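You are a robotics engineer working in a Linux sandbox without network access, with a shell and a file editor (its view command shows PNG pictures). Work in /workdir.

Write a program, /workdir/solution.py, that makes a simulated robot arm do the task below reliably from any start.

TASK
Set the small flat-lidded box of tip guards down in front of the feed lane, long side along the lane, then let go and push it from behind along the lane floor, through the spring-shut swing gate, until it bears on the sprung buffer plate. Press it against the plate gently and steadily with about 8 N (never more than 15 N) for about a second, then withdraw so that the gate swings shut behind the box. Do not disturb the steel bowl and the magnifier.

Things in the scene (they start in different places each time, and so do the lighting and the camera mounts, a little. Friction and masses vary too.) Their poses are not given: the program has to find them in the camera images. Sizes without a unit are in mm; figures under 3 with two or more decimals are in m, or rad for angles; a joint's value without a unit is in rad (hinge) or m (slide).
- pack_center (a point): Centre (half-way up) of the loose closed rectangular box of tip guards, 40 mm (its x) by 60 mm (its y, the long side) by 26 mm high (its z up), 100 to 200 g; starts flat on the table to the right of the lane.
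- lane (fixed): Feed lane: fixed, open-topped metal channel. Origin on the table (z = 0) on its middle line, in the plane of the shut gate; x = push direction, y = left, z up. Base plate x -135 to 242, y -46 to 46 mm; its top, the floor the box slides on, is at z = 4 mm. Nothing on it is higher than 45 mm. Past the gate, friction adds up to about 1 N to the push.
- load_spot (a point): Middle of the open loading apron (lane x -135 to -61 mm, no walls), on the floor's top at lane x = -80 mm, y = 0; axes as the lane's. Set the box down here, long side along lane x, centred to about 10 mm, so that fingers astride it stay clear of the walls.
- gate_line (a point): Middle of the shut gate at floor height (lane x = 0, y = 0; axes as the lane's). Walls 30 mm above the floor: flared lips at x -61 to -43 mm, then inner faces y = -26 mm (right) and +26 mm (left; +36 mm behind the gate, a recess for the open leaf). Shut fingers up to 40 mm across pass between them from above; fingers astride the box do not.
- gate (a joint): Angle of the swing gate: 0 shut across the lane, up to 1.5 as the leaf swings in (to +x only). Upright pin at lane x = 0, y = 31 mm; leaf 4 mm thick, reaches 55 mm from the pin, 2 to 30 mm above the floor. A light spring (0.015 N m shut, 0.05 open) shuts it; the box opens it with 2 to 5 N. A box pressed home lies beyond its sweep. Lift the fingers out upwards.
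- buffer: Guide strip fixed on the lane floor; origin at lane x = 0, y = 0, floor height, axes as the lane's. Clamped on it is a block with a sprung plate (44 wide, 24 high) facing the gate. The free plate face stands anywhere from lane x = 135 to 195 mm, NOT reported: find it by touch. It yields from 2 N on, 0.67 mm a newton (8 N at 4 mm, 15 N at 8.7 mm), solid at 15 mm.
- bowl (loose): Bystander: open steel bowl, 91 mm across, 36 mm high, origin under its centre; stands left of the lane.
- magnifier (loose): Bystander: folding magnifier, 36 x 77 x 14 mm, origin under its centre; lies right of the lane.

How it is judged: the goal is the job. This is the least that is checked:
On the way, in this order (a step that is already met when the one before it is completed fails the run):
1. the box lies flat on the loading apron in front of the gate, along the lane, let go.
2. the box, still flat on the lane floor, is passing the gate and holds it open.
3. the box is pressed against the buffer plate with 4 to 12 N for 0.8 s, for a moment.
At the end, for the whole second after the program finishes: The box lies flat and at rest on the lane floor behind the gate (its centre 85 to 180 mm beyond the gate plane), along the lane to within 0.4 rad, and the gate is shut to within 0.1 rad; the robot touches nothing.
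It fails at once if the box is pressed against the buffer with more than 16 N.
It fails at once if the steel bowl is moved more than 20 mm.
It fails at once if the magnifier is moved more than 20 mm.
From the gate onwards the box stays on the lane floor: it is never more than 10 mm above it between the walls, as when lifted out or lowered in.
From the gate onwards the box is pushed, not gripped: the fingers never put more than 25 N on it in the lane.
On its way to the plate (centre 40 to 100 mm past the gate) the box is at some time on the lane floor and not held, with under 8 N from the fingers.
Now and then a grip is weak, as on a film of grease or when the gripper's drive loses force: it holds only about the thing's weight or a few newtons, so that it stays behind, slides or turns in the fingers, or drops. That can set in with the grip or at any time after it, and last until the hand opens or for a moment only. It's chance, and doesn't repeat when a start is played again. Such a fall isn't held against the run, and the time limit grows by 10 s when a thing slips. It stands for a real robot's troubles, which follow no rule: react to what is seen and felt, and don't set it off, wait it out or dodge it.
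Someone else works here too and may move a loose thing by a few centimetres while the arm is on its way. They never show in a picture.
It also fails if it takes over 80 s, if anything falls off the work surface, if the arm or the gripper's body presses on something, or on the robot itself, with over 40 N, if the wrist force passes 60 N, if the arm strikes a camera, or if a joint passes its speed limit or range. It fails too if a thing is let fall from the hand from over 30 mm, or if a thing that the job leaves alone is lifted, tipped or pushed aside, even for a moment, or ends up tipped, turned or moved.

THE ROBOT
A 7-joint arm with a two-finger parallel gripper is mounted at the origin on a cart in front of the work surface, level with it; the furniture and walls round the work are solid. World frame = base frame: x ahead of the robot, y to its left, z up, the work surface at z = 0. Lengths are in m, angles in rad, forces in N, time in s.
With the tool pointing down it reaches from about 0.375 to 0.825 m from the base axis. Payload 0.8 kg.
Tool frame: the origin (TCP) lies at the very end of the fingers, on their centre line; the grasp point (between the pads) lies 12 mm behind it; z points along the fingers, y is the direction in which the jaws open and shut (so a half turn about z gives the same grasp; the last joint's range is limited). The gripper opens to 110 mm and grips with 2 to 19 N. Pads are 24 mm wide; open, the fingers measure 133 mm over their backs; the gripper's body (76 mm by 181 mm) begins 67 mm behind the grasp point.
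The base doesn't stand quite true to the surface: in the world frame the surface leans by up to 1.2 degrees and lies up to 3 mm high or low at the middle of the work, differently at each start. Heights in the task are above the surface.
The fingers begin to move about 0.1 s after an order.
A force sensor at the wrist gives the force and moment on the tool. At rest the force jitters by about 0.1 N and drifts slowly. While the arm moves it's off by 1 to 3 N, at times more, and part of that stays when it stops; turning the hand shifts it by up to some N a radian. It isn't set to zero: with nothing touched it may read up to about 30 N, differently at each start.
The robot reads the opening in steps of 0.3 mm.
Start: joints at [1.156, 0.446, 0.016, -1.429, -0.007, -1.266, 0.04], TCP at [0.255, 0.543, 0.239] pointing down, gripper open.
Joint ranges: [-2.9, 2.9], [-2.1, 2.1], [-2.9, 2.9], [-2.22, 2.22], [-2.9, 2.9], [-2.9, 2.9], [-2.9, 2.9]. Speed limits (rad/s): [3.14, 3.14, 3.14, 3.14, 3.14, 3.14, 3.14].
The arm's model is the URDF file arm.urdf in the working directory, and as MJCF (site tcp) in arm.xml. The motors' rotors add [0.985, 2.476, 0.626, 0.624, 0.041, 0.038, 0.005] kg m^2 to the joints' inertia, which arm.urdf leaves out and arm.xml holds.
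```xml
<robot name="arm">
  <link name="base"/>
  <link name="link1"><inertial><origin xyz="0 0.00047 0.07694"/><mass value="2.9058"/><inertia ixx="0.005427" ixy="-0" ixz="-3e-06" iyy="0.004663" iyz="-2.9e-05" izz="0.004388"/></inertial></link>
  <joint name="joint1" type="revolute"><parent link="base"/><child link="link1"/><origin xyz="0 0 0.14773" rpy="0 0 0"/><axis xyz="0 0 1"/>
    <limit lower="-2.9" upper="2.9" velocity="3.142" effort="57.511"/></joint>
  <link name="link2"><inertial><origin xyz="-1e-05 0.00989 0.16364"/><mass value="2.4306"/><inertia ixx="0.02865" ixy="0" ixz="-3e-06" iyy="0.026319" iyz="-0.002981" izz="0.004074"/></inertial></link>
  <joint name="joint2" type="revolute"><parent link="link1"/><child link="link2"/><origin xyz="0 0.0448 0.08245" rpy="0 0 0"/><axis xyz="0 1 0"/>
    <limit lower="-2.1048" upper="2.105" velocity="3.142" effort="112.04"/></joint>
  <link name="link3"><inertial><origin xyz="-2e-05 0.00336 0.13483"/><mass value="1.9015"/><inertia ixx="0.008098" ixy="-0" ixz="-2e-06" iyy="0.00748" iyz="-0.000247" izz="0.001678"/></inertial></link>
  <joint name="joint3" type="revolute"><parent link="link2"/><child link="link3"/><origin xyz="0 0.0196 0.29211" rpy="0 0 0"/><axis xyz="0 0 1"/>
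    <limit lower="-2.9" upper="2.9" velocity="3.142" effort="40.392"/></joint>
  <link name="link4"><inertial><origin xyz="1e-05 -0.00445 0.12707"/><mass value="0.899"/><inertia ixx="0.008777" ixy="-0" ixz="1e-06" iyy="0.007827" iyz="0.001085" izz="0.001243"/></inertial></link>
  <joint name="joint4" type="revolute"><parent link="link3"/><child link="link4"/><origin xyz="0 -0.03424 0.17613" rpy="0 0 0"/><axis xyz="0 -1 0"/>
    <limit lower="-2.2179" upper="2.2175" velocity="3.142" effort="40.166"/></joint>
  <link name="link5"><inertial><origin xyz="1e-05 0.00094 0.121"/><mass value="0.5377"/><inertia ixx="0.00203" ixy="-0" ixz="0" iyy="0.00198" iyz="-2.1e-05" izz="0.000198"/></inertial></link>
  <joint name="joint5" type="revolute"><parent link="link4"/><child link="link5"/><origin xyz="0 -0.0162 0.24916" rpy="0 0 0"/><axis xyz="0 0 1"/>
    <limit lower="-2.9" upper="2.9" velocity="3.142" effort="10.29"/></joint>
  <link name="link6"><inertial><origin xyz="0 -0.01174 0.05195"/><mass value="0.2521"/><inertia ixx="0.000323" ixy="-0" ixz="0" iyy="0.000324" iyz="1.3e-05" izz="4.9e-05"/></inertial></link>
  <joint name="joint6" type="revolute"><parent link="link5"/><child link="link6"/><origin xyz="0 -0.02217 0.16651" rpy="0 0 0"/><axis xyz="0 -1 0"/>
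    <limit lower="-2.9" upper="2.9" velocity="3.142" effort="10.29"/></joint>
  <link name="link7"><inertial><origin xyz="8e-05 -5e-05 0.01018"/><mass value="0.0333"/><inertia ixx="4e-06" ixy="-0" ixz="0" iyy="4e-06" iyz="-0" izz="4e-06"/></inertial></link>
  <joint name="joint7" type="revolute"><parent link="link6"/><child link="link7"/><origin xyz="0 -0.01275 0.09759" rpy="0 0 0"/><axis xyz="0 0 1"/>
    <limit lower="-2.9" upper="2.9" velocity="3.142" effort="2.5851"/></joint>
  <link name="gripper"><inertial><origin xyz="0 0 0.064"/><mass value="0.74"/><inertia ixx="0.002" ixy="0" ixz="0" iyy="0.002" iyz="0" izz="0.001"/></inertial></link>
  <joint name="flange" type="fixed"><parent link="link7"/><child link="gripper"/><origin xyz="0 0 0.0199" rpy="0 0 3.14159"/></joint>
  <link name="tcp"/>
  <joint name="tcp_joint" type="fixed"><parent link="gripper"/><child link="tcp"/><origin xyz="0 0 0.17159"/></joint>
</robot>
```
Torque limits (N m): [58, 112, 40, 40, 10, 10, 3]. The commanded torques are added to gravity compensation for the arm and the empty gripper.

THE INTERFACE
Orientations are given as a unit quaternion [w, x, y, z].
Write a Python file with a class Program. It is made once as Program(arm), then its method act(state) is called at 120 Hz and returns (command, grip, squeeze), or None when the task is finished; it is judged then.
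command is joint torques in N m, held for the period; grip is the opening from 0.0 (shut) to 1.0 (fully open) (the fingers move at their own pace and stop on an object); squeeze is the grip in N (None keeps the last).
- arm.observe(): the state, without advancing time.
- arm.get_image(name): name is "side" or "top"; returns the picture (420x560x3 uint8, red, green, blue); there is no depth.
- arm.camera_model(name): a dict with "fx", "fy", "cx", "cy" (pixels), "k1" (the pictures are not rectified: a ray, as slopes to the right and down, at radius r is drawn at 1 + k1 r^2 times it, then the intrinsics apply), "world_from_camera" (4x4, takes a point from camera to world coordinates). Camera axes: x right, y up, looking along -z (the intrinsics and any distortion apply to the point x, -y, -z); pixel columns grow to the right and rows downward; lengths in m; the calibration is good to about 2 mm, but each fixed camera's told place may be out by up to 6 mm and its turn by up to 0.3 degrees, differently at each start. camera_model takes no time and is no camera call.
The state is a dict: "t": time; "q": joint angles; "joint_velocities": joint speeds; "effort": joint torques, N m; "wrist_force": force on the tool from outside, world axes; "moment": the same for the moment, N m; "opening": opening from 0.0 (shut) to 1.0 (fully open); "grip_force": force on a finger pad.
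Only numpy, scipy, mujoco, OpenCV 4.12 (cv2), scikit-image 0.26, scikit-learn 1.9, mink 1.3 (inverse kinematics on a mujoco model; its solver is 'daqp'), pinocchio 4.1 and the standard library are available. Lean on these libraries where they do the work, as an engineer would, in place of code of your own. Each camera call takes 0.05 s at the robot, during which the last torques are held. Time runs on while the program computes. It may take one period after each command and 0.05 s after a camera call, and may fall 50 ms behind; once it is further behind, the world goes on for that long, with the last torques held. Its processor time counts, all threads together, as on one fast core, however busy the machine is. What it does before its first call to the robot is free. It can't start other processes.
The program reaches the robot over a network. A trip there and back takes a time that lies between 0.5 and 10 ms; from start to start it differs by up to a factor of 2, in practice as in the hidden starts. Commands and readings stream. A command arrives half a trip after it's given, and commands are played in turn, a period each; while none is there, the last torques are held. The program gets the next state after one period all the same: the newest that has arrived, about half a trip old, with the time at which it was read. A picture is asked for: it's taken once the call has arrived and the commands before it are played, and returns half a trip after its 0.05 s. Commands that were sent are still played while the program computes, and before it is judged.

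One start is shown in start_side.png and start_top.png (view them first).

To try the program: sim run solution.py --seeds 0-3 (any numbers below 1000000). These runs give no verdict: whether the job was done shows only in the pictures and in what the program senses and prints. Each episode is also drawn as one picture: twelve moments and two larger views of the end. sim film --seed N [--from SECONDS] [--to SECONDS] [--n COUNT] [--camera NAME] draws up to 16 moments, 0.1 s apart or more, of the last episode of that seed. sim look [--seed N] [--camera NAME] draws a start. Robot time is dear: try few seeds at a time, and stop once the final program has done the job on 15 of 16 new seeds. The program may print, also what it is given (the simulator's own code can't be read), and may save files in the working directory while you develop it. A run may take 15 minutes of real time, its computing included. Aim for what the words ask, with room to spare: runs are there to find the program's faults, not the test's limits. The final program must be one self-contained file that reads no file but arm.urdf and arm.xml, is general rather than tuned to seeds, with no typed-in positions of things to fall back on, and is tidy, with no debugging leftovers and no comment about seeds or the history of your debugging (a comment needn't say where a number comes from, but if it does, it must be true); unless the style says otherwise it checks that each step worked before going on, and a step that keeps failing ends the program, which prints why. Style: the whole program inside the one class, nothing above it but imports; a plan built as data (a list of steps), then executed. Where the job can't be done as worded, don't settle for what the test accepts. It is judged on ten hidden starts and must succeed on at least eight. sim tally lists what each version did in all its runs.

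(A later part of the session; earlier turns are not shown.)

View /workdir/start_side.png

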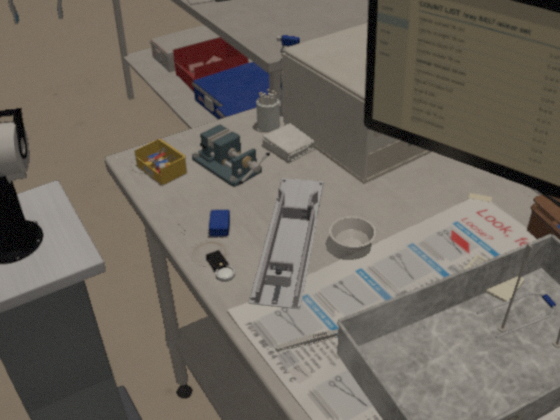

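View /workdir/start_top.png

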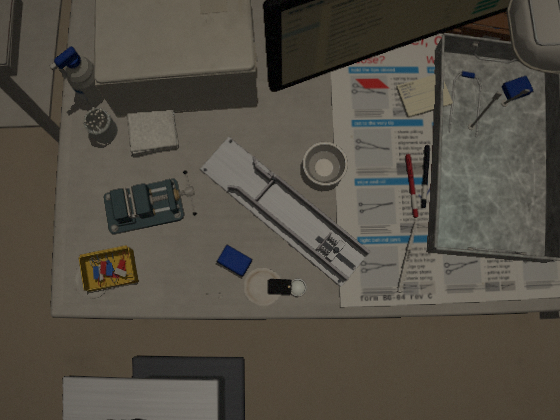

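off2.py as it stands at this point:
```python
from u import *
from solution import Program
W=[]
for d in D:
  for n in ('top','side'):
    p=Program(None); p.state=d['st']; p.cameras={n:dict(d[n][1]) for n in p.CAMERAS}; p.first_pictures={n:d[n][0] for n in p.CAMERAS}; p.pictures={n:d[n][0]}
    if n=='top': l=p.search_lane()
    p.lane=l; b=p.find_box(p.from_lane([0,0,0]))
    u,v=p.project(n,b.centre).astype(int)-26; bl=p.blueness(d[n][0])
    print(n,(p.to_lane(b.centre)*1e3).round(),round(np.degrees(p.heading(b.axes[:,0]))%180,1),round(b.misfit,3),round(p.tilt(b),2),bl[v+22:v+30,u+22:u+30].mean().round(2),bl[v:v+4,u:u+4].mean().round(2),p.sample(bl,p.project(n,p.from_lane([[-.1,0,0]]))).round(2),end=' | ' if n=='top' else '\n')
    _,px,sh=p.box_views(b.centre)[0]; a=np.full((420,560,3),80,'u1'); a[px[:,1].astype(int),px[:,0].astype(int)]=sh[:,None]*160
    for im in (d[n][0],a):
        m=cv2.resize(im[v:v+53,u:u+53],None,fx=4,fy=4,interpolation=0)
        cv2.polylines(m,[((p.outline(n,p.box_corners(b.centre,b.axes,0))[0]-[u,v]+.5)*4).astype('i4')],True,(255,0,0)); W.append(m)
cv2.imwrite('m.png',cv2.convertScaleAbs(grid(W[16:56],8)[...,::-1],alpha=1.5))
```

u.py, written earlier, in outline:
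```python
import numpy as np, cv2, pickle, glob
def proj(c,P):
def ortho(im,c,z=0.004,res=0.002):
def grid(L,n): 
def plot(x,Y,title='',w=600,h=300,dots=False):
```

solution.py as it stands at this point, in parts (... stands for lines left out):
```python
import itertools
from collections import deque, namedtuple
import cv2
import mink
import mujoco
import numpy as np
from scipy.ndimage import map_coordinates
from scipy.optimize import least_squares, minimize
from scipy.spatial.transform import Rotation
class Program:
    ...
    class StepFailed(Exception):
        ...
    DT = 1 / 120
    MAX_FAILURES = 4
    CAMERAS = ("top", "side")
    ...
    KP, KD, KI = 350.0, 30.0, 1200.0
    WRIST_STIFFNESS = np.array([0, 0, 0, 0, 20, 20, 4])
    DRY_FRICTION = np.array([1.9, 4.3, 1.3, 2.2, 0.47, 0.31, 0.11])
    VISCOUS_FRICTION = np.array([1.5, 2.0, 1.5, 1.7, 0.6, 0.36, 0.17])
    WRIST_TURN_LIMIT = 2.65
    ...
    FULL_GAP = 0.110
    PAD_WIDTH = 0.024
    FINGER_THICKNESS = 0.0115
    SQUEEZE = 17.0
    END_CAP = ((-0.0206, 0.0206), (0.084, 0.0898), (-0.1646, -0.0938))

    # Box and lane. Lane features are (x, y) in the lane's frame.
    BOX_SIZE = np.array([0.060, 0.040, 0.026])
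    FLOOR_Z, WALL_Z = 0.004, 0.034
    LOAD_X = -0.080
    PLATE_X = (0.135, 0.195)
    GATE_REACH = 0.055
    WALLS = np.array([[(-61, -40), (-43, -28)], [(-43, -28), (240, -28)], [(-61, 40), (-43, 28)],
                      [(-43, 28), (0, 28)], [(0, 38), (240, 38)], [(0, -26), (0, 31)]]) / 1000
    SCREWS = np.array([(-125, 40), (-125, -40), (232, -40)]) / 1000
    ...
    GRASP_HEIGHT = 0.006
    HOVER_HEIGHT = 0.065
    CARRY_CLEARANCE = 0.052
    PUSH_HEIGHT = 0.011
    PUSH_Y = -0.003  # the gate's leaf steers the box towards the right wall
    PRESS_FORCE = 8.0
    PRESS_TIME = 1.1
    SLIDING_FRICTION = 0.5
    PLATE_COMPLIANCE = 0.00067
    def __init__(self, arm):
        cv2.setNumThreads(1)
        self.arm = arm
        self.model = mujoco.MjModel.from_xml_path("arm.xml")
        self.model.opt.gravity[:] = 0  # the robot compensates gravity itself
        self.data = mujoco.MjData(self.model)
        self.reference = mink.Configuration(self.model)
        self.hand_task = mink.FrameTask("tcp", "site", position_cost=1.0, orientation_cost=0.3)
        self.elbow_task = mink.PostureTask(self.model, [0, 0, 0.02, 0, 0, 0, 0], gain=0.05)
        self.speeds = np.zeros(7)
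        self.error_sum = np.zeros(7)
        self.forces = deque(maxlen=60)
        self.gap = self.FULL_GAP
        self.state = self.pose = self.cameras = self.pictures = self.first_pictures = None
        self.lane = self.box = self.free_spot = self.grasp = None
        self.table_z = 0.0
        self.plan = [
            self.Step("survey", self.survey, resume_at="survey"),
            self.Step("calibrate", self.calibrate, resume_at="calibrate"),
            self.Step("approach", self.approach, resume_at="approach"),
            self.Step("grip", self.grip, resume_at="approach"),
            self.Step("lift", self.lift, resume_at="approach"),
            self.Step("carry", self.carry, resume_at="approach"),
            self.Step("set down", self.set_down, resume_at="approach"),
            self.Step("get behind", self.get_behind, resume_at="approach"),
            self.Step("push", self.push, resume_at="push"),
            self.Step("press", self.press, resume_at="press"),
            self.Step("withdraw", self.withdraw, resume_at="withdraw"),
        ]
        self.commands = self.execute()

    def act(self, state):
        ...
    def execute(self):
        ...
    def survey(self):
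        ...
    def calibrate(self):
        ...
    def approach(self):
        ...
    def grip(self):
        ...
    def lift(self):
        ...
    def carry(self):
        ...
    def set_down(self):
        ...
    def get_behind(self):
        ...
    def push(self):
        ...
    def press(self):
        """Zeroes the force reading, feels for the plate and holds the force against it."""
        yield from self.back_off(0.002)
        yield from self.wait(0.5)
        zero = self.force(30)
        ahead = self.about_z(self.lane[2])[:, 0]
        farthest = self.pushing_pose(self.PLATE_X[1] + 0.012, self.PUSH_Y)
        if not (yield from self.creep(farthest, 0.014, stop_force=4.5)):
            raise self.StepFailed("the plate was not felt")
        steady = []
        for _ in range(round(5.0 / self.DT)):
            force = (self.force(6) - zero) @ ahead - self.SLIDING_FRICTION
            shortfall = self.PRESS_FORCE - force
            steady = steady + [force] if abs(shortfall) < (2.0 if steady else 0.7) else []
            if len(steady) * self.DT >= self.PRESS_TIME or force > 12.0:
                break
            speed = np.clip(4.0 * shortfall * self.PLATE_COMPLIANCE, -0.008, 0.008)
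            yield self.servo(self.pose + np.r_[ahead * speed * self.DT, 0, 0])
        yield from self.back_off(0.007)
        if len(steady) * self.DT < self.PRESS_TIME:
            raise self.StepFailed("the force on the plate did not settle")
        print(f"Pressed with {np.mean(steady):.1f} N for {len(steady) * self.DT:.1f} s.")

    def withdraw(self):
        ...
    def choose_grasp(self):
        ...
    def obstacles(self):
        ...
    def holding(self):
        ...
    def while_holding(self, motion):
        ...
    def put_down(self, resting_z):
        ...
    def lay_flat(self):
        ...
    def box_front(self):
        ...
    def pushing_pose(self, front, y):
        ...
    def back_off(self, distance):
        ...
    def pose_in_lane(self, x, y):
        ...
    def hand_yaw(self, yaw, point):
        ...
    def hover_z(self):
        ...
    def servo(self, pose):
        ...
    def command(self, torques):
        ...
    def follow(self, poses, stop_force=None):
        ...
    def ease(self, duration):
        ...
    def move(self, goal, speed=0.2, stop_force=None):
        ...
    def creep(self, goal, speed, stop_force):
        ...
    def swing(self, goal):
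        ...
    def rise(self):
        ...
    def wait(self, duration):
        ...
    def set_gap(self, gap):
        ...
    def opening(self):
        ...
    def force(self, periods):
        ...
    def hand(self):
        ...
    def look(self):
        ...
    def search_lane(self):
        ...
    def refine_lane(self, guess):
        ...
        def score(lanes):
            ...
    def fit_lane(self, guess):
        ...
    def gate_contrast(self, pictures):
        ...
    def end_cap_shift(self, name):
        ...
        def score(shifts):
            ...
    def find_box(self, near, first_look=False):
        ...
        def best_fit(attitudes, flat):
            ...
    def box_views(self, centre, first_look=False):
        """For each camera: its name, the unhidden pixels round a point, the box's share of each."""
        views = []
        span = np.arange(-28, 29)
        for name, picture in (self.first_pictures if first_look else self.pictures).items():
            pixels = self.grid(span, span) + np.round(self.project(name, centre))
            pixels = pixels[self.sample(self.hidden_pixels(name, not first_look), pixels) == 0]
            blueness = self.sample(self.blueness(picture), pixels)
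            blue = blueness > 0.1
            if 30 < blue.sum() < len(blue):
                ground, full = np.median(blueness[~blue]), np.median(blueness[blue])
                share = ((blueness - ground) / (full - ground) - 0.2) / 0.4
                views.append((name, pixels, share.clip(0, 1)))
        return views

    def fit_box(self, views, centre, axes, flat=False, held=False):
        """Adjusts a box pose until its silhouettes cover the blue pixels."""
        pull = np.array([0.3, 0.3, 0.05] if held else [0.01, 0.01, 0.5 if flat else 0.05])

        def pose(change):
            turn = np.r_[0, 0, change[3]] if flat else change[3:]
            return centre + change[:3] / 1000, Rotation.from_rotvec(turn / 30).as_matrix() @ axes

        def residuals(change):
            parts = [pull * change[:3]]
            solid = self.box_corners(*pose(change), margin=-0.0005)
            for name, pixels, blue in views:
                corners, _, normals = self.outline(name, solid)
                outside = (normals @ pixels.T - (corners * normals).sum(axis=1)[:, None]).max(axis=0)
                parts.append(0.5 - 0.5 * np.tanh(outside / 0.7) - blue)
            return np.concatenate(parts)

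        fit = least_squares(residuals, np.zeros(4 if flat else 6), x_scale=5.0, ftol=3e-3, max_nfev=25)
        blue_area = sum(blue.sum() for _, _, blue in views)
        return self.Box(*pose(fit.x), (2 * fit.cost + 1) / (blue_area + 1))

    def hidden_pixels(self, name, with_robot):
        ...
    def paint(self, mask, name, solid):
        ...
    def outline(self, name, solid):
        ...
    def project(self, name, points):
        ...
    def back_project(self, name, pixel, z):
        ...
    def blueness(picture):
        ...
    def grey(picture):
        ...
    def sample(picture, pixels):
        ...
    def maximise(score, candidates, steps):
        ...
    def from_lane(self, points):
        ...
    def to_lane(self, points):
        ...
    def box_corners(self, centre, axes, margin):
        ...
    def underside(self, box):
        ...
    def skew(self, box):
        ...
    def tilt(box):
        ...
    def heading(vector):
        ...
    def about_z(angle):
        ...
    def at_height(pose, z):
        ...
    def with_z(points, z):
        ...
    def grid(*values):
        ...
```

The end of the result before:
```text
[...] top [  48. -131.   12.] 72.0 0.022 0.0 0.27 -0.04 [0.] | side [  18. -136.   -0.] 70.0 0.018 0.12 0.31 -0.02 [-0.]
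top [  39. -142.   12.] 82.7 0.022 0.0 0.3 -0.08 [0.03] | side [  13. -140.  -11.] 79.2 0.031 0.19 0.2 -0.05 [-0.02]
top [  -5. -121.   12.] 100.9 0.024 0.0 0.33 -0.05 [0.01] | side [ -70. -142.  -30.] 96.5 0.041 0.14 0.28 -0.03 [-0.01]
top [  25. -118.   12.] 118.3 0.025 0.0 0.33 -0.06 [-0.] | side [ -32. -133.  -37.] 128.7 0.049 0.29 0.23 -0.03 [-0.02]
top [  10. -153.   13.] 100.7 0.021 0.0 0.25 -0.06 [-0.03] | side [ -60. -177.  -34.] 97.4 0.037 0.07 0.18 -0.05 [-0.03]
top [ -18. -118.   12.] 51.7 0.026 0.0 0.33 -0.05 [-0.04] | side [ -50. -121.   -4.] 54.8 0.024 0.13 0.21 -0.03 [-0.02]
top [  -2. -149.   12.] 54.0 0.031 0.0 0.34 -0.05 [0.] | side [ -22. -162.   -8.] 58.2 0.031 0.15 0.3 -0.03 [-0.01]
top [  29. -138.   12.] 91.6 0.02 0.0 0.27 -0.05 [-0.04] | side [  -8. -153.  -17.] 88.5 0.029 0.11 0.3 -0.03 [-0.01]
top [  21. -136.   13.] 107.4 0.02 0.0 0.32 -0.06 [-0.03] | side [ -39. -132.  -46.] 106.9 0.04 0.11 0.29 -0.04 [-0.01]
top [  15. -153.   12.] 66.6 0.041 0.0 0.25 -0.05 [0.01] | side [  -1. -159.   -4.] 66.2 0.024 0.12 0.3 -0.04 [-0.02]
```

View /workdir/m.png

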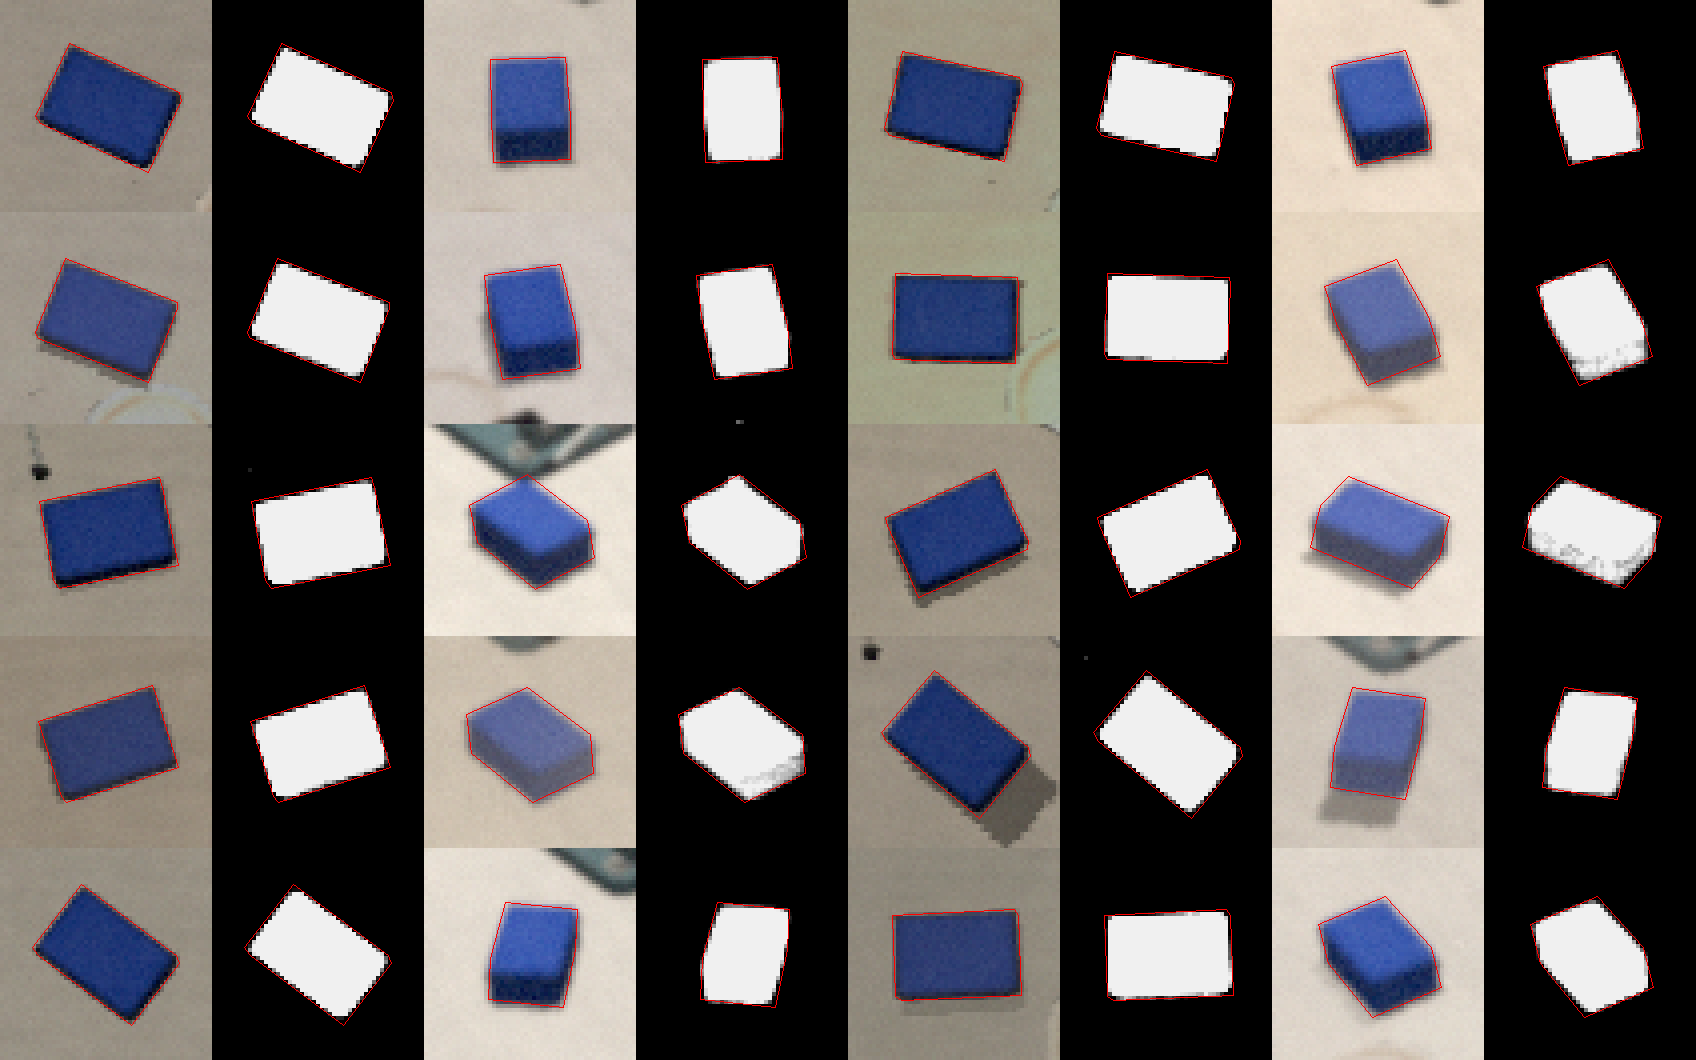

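```bash
cd /workdir; cat > ed.py <<'E'
def rep(a,b,f='solution.py'):
    s=open(f).read(); assert s.count(a)==1,(s.count(a),a); open(f,'w').write(s.replace(a,b))
E
python - <<'E'
from ed import rep
rep("- 0.2) / 0.4","- 0.12) / 0.3")
rep("""        pull = np.array([0.3, 0.3, 0.05] if held else [0.01, 0.01, 0.5 if flat else 0.05])
""","""        pull = np.array([0.5, 0.5, 0.2] if held else [0.01, 0.01, 0.8])
        ground = self.box_corners(centre, axes, self.SILHOUETTE_MARGIN)[:, 2].min()
""")
rep('''"""Adjusts a box pose until its silhouettes cover the blue pixels."""''','''"""Adjusts a box pose until its silhouettes cover the blue pixels.

        Where only one camera sees it, depth comes from a weak pull: a held box stays between the
        fingers, and a loose one keeps its underside's height.
        """''')
rep("""            parts = [pull * change[:3]]
            solid = self.box_corners(*pose(change), margin=-0.0005)
""","""            solid = self.box_corners(*pose(change), self.SILHOUETTE_MARGIN)
            parts = [pull * np.r_[change[:2], 1000 * (solid[:, 2].min() - ground)]]
""")
rep("    FLOOR_Z, WALL_Z","    SILHOUETTE_MARGIN = -0.0006  # blur eats into the box's blue outline\n    FLOOR_Z, WALL_Z")
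E
python off2.py
cat > dbg_tail.py <<'E'

import pickle, time, os
Base=Program
class Program(Base):
    def __init__(s,arm):
        super().__init__(arm); s.L=[]; s.P=[]; s.cur=0; s.ev=[]
        s.plan=[st._replace(action=s.wrap(i,st)) for i,st in enumerate(s.plan)]
    def wrap(s,i,st):
        def g():
            s.cur=i
            yield from st.action()
            if st.name=='calibrate': print('lane',s.lane.round(4),'table',round(s.table_z*1e3,1))
            if st.name=='grip': print('grip',round(s.opening()*1e3,1),round(s.state['grip_force'],1),'gap',round(s.grasp.gap,3),(s.to_lane(s.pose[:3])*1e3).round(1))
            if st.name=='set down': print('set',(s.to_lane(s.hand()[0])*1e3).round(1))
            if st.name=='press': print('front at press',round(s.box_front()*1e3+7,1))
            if st.name=='get behind' and OPT.get('touch'):
                p=s.pose; yield from s.wait(.3); yield from s.creep(s.at_height(p,p[2]-.03),.006,2.5); print('TOUCH floor',round(s.to_lane(s.hand()[0])[2]*1e3,1)); yield from s.move(p,.03)
        return g
    def end_cap_shift(s,n):
        r=super().end_cap_shift(n); print(n,r.round(1),round(s.mx,1),end=' '); return r
    def maximise(s,*a):
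        r=Base.maximise(*a); s.mx=r[1]; return r
    def show(s,tag,b): print(f"{s.state['t']:.1f}",tag,(s.to_lane(b.centre)*1e3).round(1),'skew %.2f tilt %.2f mis %.3f'%(s.skew(b),s.tilt(b),b.misfit))
    def find_box(s,*a,**k):
        b=super().find_box(*a,**k); s.show(s.plan[s.cur].name,b); return b
    def fit_box(s,*a,**k):
        b=super().fit_box(*a,**k)
        if k.get('held'): s.show('held d=%s'%((b.centre-a[1])*1e3).round(1),b)
        return b
    def look(s):
        yield from super().look()
        s.P.append(dict(pictures=s.pictures,state=s.state,cameras={k:dict(v) for k,v in s.cameras.items()},lane=s.lane,table_z=s.table_z))
    def act(s,st):
        r=super().act(st)
        if r is not None and 'drop' in OPT and s.plan[s.cur].name=='carry':
            if not s.ev and s.to_lane(s.pose[:3])[1]>OPT['drop']: s.ev=[st['t']]
            if s.ev and st['t']<s.ev[0]+.25: r=(r[0],.4,r[2])
        if s.lane is not None:
            tip=s.hand()[0]; s.L.append(np.r_[st['t'],s.cur,s.to_lane(tip),(tip-s.pose[:3])@s.about_z(s.lane[2]),st['wrist_force']@s.about_z(s.lane[2]),s.opening(),st['grip_force']])
        if r is None:
            f='data/r_%d.pkl'%(abs(s.cameras['top']['world_from_camera'][0,3])*1e6); pickle.dump((np.array(s.L),s.P),open(f,'wb')); print(f,'gate %.2f %.2f'%(s.gate_contrast(s.first_pictures),s.gate_contrast(s.pictures)))
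        return r
E
cat > go.sh <<'E'
(cat solution.py; echo "OPT=dict($2)"; cat dbg_tail.py) > dbg.py; sim run dbg.py --seeds $1
E
python - <<'E'
from ed import rep
rep("force = (self.force(6) - zero) @ ahead","force = (zero - self.force(6)) @ ahead")
E
sh go.sh 0-2 touch=1
```

```text
top [  -6. -140.   13.] 88.7 0.023 0.0 0.3 -0.08 [-0.07] | side [   2. -130.   12.] 86.2 0.052 0.0 0.28 -0.05 [-0.04]
top [  19. -145.   13.] 107.3 0.021 0.0 0.32 -0.05 [-0.04] | side [  18. -153.   12.] 103.9 0.044 0.0 0.29 -0.03 [-0.02]
top [  18. -127.   13.] 48.7 0.019 0.0 0.32 -0.06 [-0.03] | side [  11. -133.   13.] 51.3 0.027 0.0 0.29 -0.03 [-0.01]
top [  18. -142.   13.] 55.6 0.016 0.0 0.33 -0.06 [0.02] | side [  14. -141.   12.] 57.4 0.053 0.0 0.24 -0.04 [-0.02]
top [ -22. -141.   13.] 65.4 0.018 0.0 0.33 -0.04 [-0.03] | side [ -19. -139.   13.] 65.4 0.042 0.0 0.3 -0.03 [-0.02]
top [ -24. -129.   13.] 75.2 0.019 0.0 0.32 -0.07 [0.02] | side [ -33. -132.   12.] 74.4 0.049 0.0 0.28 -0.04 [-0.03]
top [  48. -131.   13.] 71.9 0.015 0.0 0.27 -0.04 [0.] | side [  33. -133.   13.] 70.8 0.035 0.0 0.31 -0.02 [-0.]
top [  39. -142.   13.] 82.9 0.015 0.0 0.3 -0.08 [0.03] | side [  50. -138.   19.] 79.5 0.023 0.17 0.2 -0.05 [-0.02]
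top [  -5. -121.   13.] 101.0 0.017 0.0 0.33 -0.05 [0.01] | side [ -11. -129.   12.] 96.9 0.051 0.0 0.28 -0.03 [-0.01]
top [  25. -118.   13.] 118.5 0.016 0.0 0.33 -0.06 [-0.] | side [  49. -131.   30.] 104.1 0.05 0.74 0.23 -0.03 [-0.02]
top [  10. -153.   13.] 100.8 0.016 0.0 0.25 -0.06 [-0.03] | side [  -2. -161.   12.] 97.7 0.045 0.0 0.18 -0.05 [-0.03]
top [ -18. -118.   13.] 51.7 0.016 0.0 0.33 -0.05 [-0.04] | side [ -29. -115.   13.] 53.9 0.031 0.0 0.21 -0.03 [-0.02]
top [  -2. -149.   13.] 54.3 0.018 0.0 0.34 -0.05 [0.] | side [  10. -152.   18.] 58.1 0.026 0.14 0.3 -0.03 [-0.01]
top [  29. -138.   13.] 91.8 0.015 0.0 0.27 -0.05 [-0.04] | side [  29. -145.   12.] 89.0 0.046 0.0 0.3 -0.03 [-0.01]
top [  21. -136.   13.] 107.4 0.017 0.0 0.32 -0.06 [-0.03] | side [  30. -133.   12.] 103.5 0.077 0.0 0.29 -0.04 [-0.01]
top [  15. -153.   13.] 66.9 0.023 0.0 0.25 -0.05 [0.01] | side [  20. -151.   13.] 66.1 0.058 0.0 0.3 -0.04 [-0.02]
seed 0: stopped at 13.03 s: the arm or the gripper's body pressed on something with over 40 N (gripper body/arm wrist3 on label_printer_c9) (13.03 s, 0.6 s of it while the program computed)
  peaks (forces smoothed over 0.04 s; joint_speed as a share of its limit): {'wrist_N': 40.7, 'joint_speed': 0.52}
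  printed:
    top [ 0.3 -2.9] 6.1 side [-1.6 -0.8] 6.1 3.6 calibrate [  18.5 -144.4   12.5] skew 0.94 tilt 0.00 mis 0.035
    lane [ 0.56   -0.2583  4.0681] table -0.5
    3.9 approach [  18.7 -143.9   13.1] skew 0.92 tilt 0.00 mis 0.044
    5.0 approach [  17.6 -144.4   12.4] skew 0.86 tilt 0.00 mis 0.054
    grip 41.4 16.3 gap 0.06 [  17.6 -144.4    5.4]
    7.8 held d=[-1.5  0.6  1.3] [  18.  -145.9   66.3] skew 1.03 tilt 0.11 mis 0.012
    set [-80.3   0.1   9.7]
    12.7 get behind [-78.8  -0.   15. ] skew 0.09 tilt 0.00 mis 0.031
seed 1: ran (30.72 s, 1.13 s of it while the program computed)
  peaks (forces smoothed over 0.04 s; joint_speed as a share of its limit): {'wrist_N': 10.82, 'joint_speed': 0.53}
  printed:
    top [-3.8  2.1] 7.0 side [ 2.2 -0.8] 6.3 3.6 calibrate [  -5.9 -141.     9.8] skew 0.37 tilt 0.00 mis 0.049
    lane [ 0.5356 -0.223   4.2972] table -3.2
    3.9 approach [  -5.7 -141.1   12.5] skew 0.38 tilt 0.00 mis 0.039
    4.9 approach [  -6.  -141.9   12.5] skew 0.37 tilt 0.00 mis 0.045
    grip 40.1 16.8 gap 0.06 [  -6.  -141.9    5.5]
    7.7 held d=[-0.4 -0.4 -2.1] [  -5.5 -142.1   62.9] skew 0.33 tilt 0.10 mis 0.013
    set [-80.1   0.2   7.3]
    12.8 get behind [-79.7   0.4  15. ] skew 0.00 tilt 0.00 mis 0.038
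    TOUCH floor 5.6
    Pressed with 8.3 N for 1.1 s.
    front at press 147.7
    28.8 withdraw [113.8  -7.5  26.8] skew 0.05 tilt 0.48 mis 0.040
    The box lies 114 mm beyond the shut gate.
    Done.
    data/r_258980.pkl gate 0.53 0.54
seed 2: ran (16.27 s, 0.67 s of it while the program computed)
  peaks (forces smoothed over 0.04 s; joint_speed as a share of its limit): {'wrist_N': 5.0, 'joint_speed': 0.55}
  printed:
    top [-0.4 -3.3] 6.5 side [-0.5 -5.6] 6.1 3.6 calibrate [  17.4 -125.6    8.2] skew 0.02 tilt 0.00 mis 0.045
    lane [ 0.5187 -0.2615  3.9923] table -4.8
    4.0 approach [  16.8 -125.7   11.7] skew 0.02 tilt 0.00 mis 0.035
    5.6 approach [  16.3 -125.5   11.4] skew 0.04 tilt 0.00 mis 0.042
    7.0 s: 'grip' failed: the fingers met something on the way down
    7.7 approach [  16.2 -125.6   11.3] skew 0.04 tilt 0.00 mis 0.043
    8.1 approach [  16.4 -125.6   11.4] skew 0.04 tilt 0.00 mis 0.043
    9.4 s: 'grip' failed: the fingers met something on the way down
    10.2 approach [  16.3 -125.5   11.4] skew 0.04 tilt 0.00 mis 0.042
    10.5 approach [  16.3 -125.6   11.4] skew 0.04 tilt 0.00 mis 0.044
    11.9 s: 'grip' failed: the fingers met something on the way down
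    12.6 approach [  16.4 -125.6   11.4] skew 0.04 tilt 0.00 mis 0.043
    13.0 approach [  16.3 -125.5   11.4] skew 0.04 tilt 0.00 mis 0.043
    14.4 s: 'grip' failed: the fingers met something on the way down
    Giving up: 'grip' keeps failing.
    data/r_218537.pkl gate 0.63 0.63
seed 0 drawn, picture: /workdir/pics/film_21_0.png
seed 1 drawn, picture: /workdir/pics/film_21_1.png
seed 2 drawn, picture: /workdir/pics/film_21_2.png
3 run
```

View /workdir/pics/film_21_0.png

```bash
cd /workdir; cat > pl.py <<'E'
from u import *
import sys
G=[]
for f in sys.argv[1:]:
    L,P=pickle.load(open(f'data/r_{f}.pkl','rb')); t=L[:,0]
    G+=[plot(t,L[:,8:11]-L[5,8:11],'F lane xyz',900,330),plot(t,L[:,5:8]*1e3,'err mm',900,330),plot(t,np.minimum(L[:,4]*1e3,30),'z',900,330),plot(t,L[:,11:13]*[1e3,1],'gap, grip',900,330)]
cv2.imwrite('m2.png',grid(G,2))
E
python pl.py 258980 218537
```

View /workdir/m2.png

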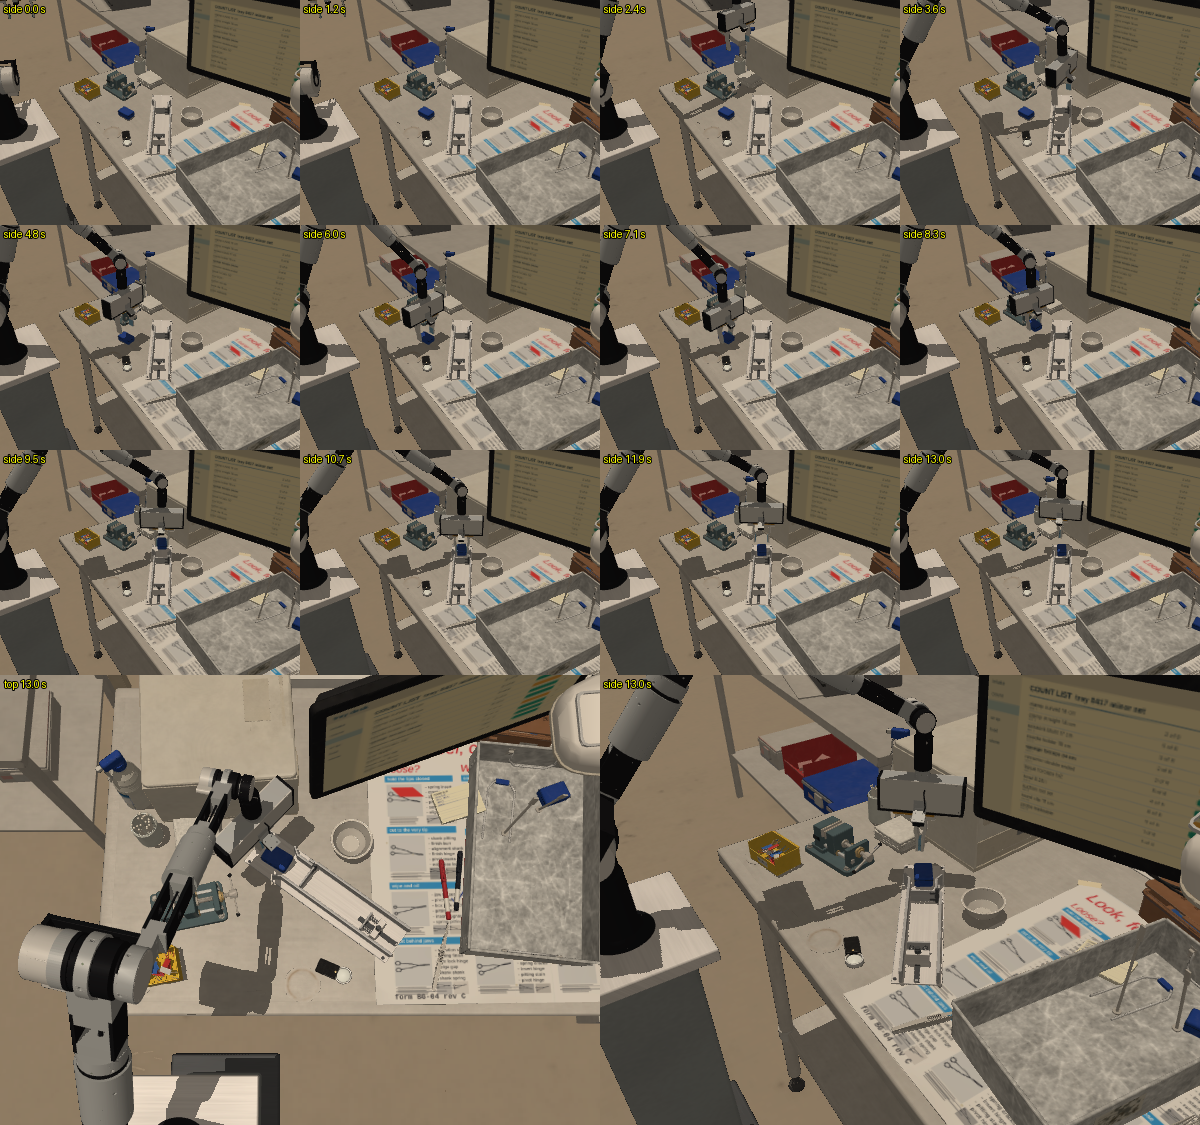

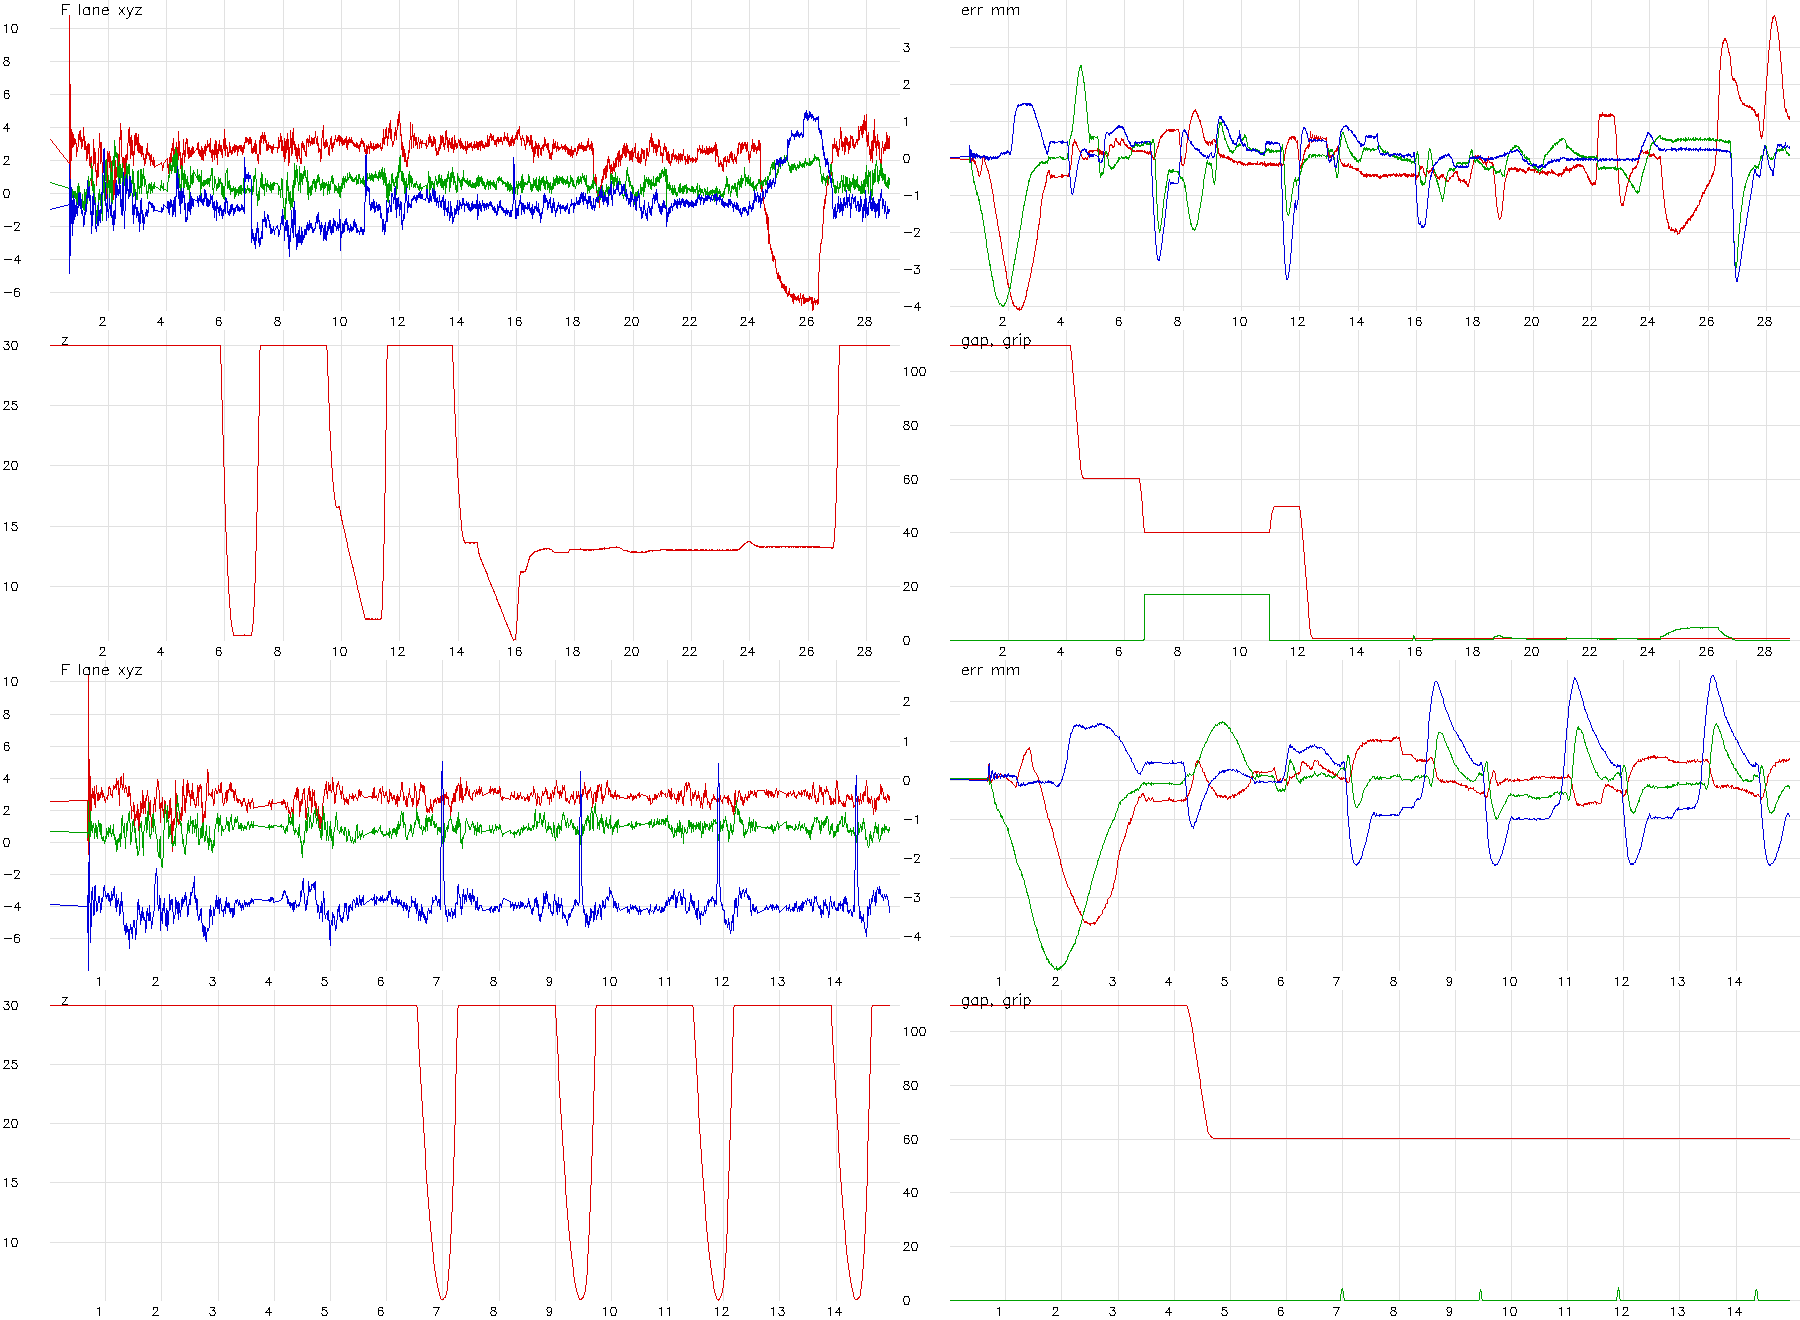

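```bash
cd /workdir; cat > g3.py <<'E'
from u import *
V=[]
for f in ('258980','218537'):
    L,P=pickle.load(open(f'data/r_{f}.pkl','rb'))
    for z in (0,.13,.15):
      for n in ('top','side'):
        X,Y=np.meshgrid(np.arange(0.85,0.6,-.001),np.arange(0.15,-0.3,-.001),indexing='ij')
        uv=proj(P[2]['cameras'][n],np.stack([X,Y,X*0+z-.0047],-1)).astype('f4')
        m=cv2.convertScaleAbs(cv2.remap(P[0]['pictures'][n],uv[...,0],uv[...,1],cv2.INTER_CUBIC)[...,::-1].copy(),alpha=1.6)
        for x in (.70,.72,.74): cv2.line(m,(0,int(round((.85-x)*1e3))),(450,int(round((.85-x)*1e3))),(0,0,255))
        cv2.putText(m,f'{n} z={z}',(5,15),0,.5,(0,255,0)); V.append(m)
cv2.imwrite('m.png',grid([V[i+k] for i in (0,2,4) for k in (0,1,6,7)],4))
E
python g3.py
```

View /workdir/m.png

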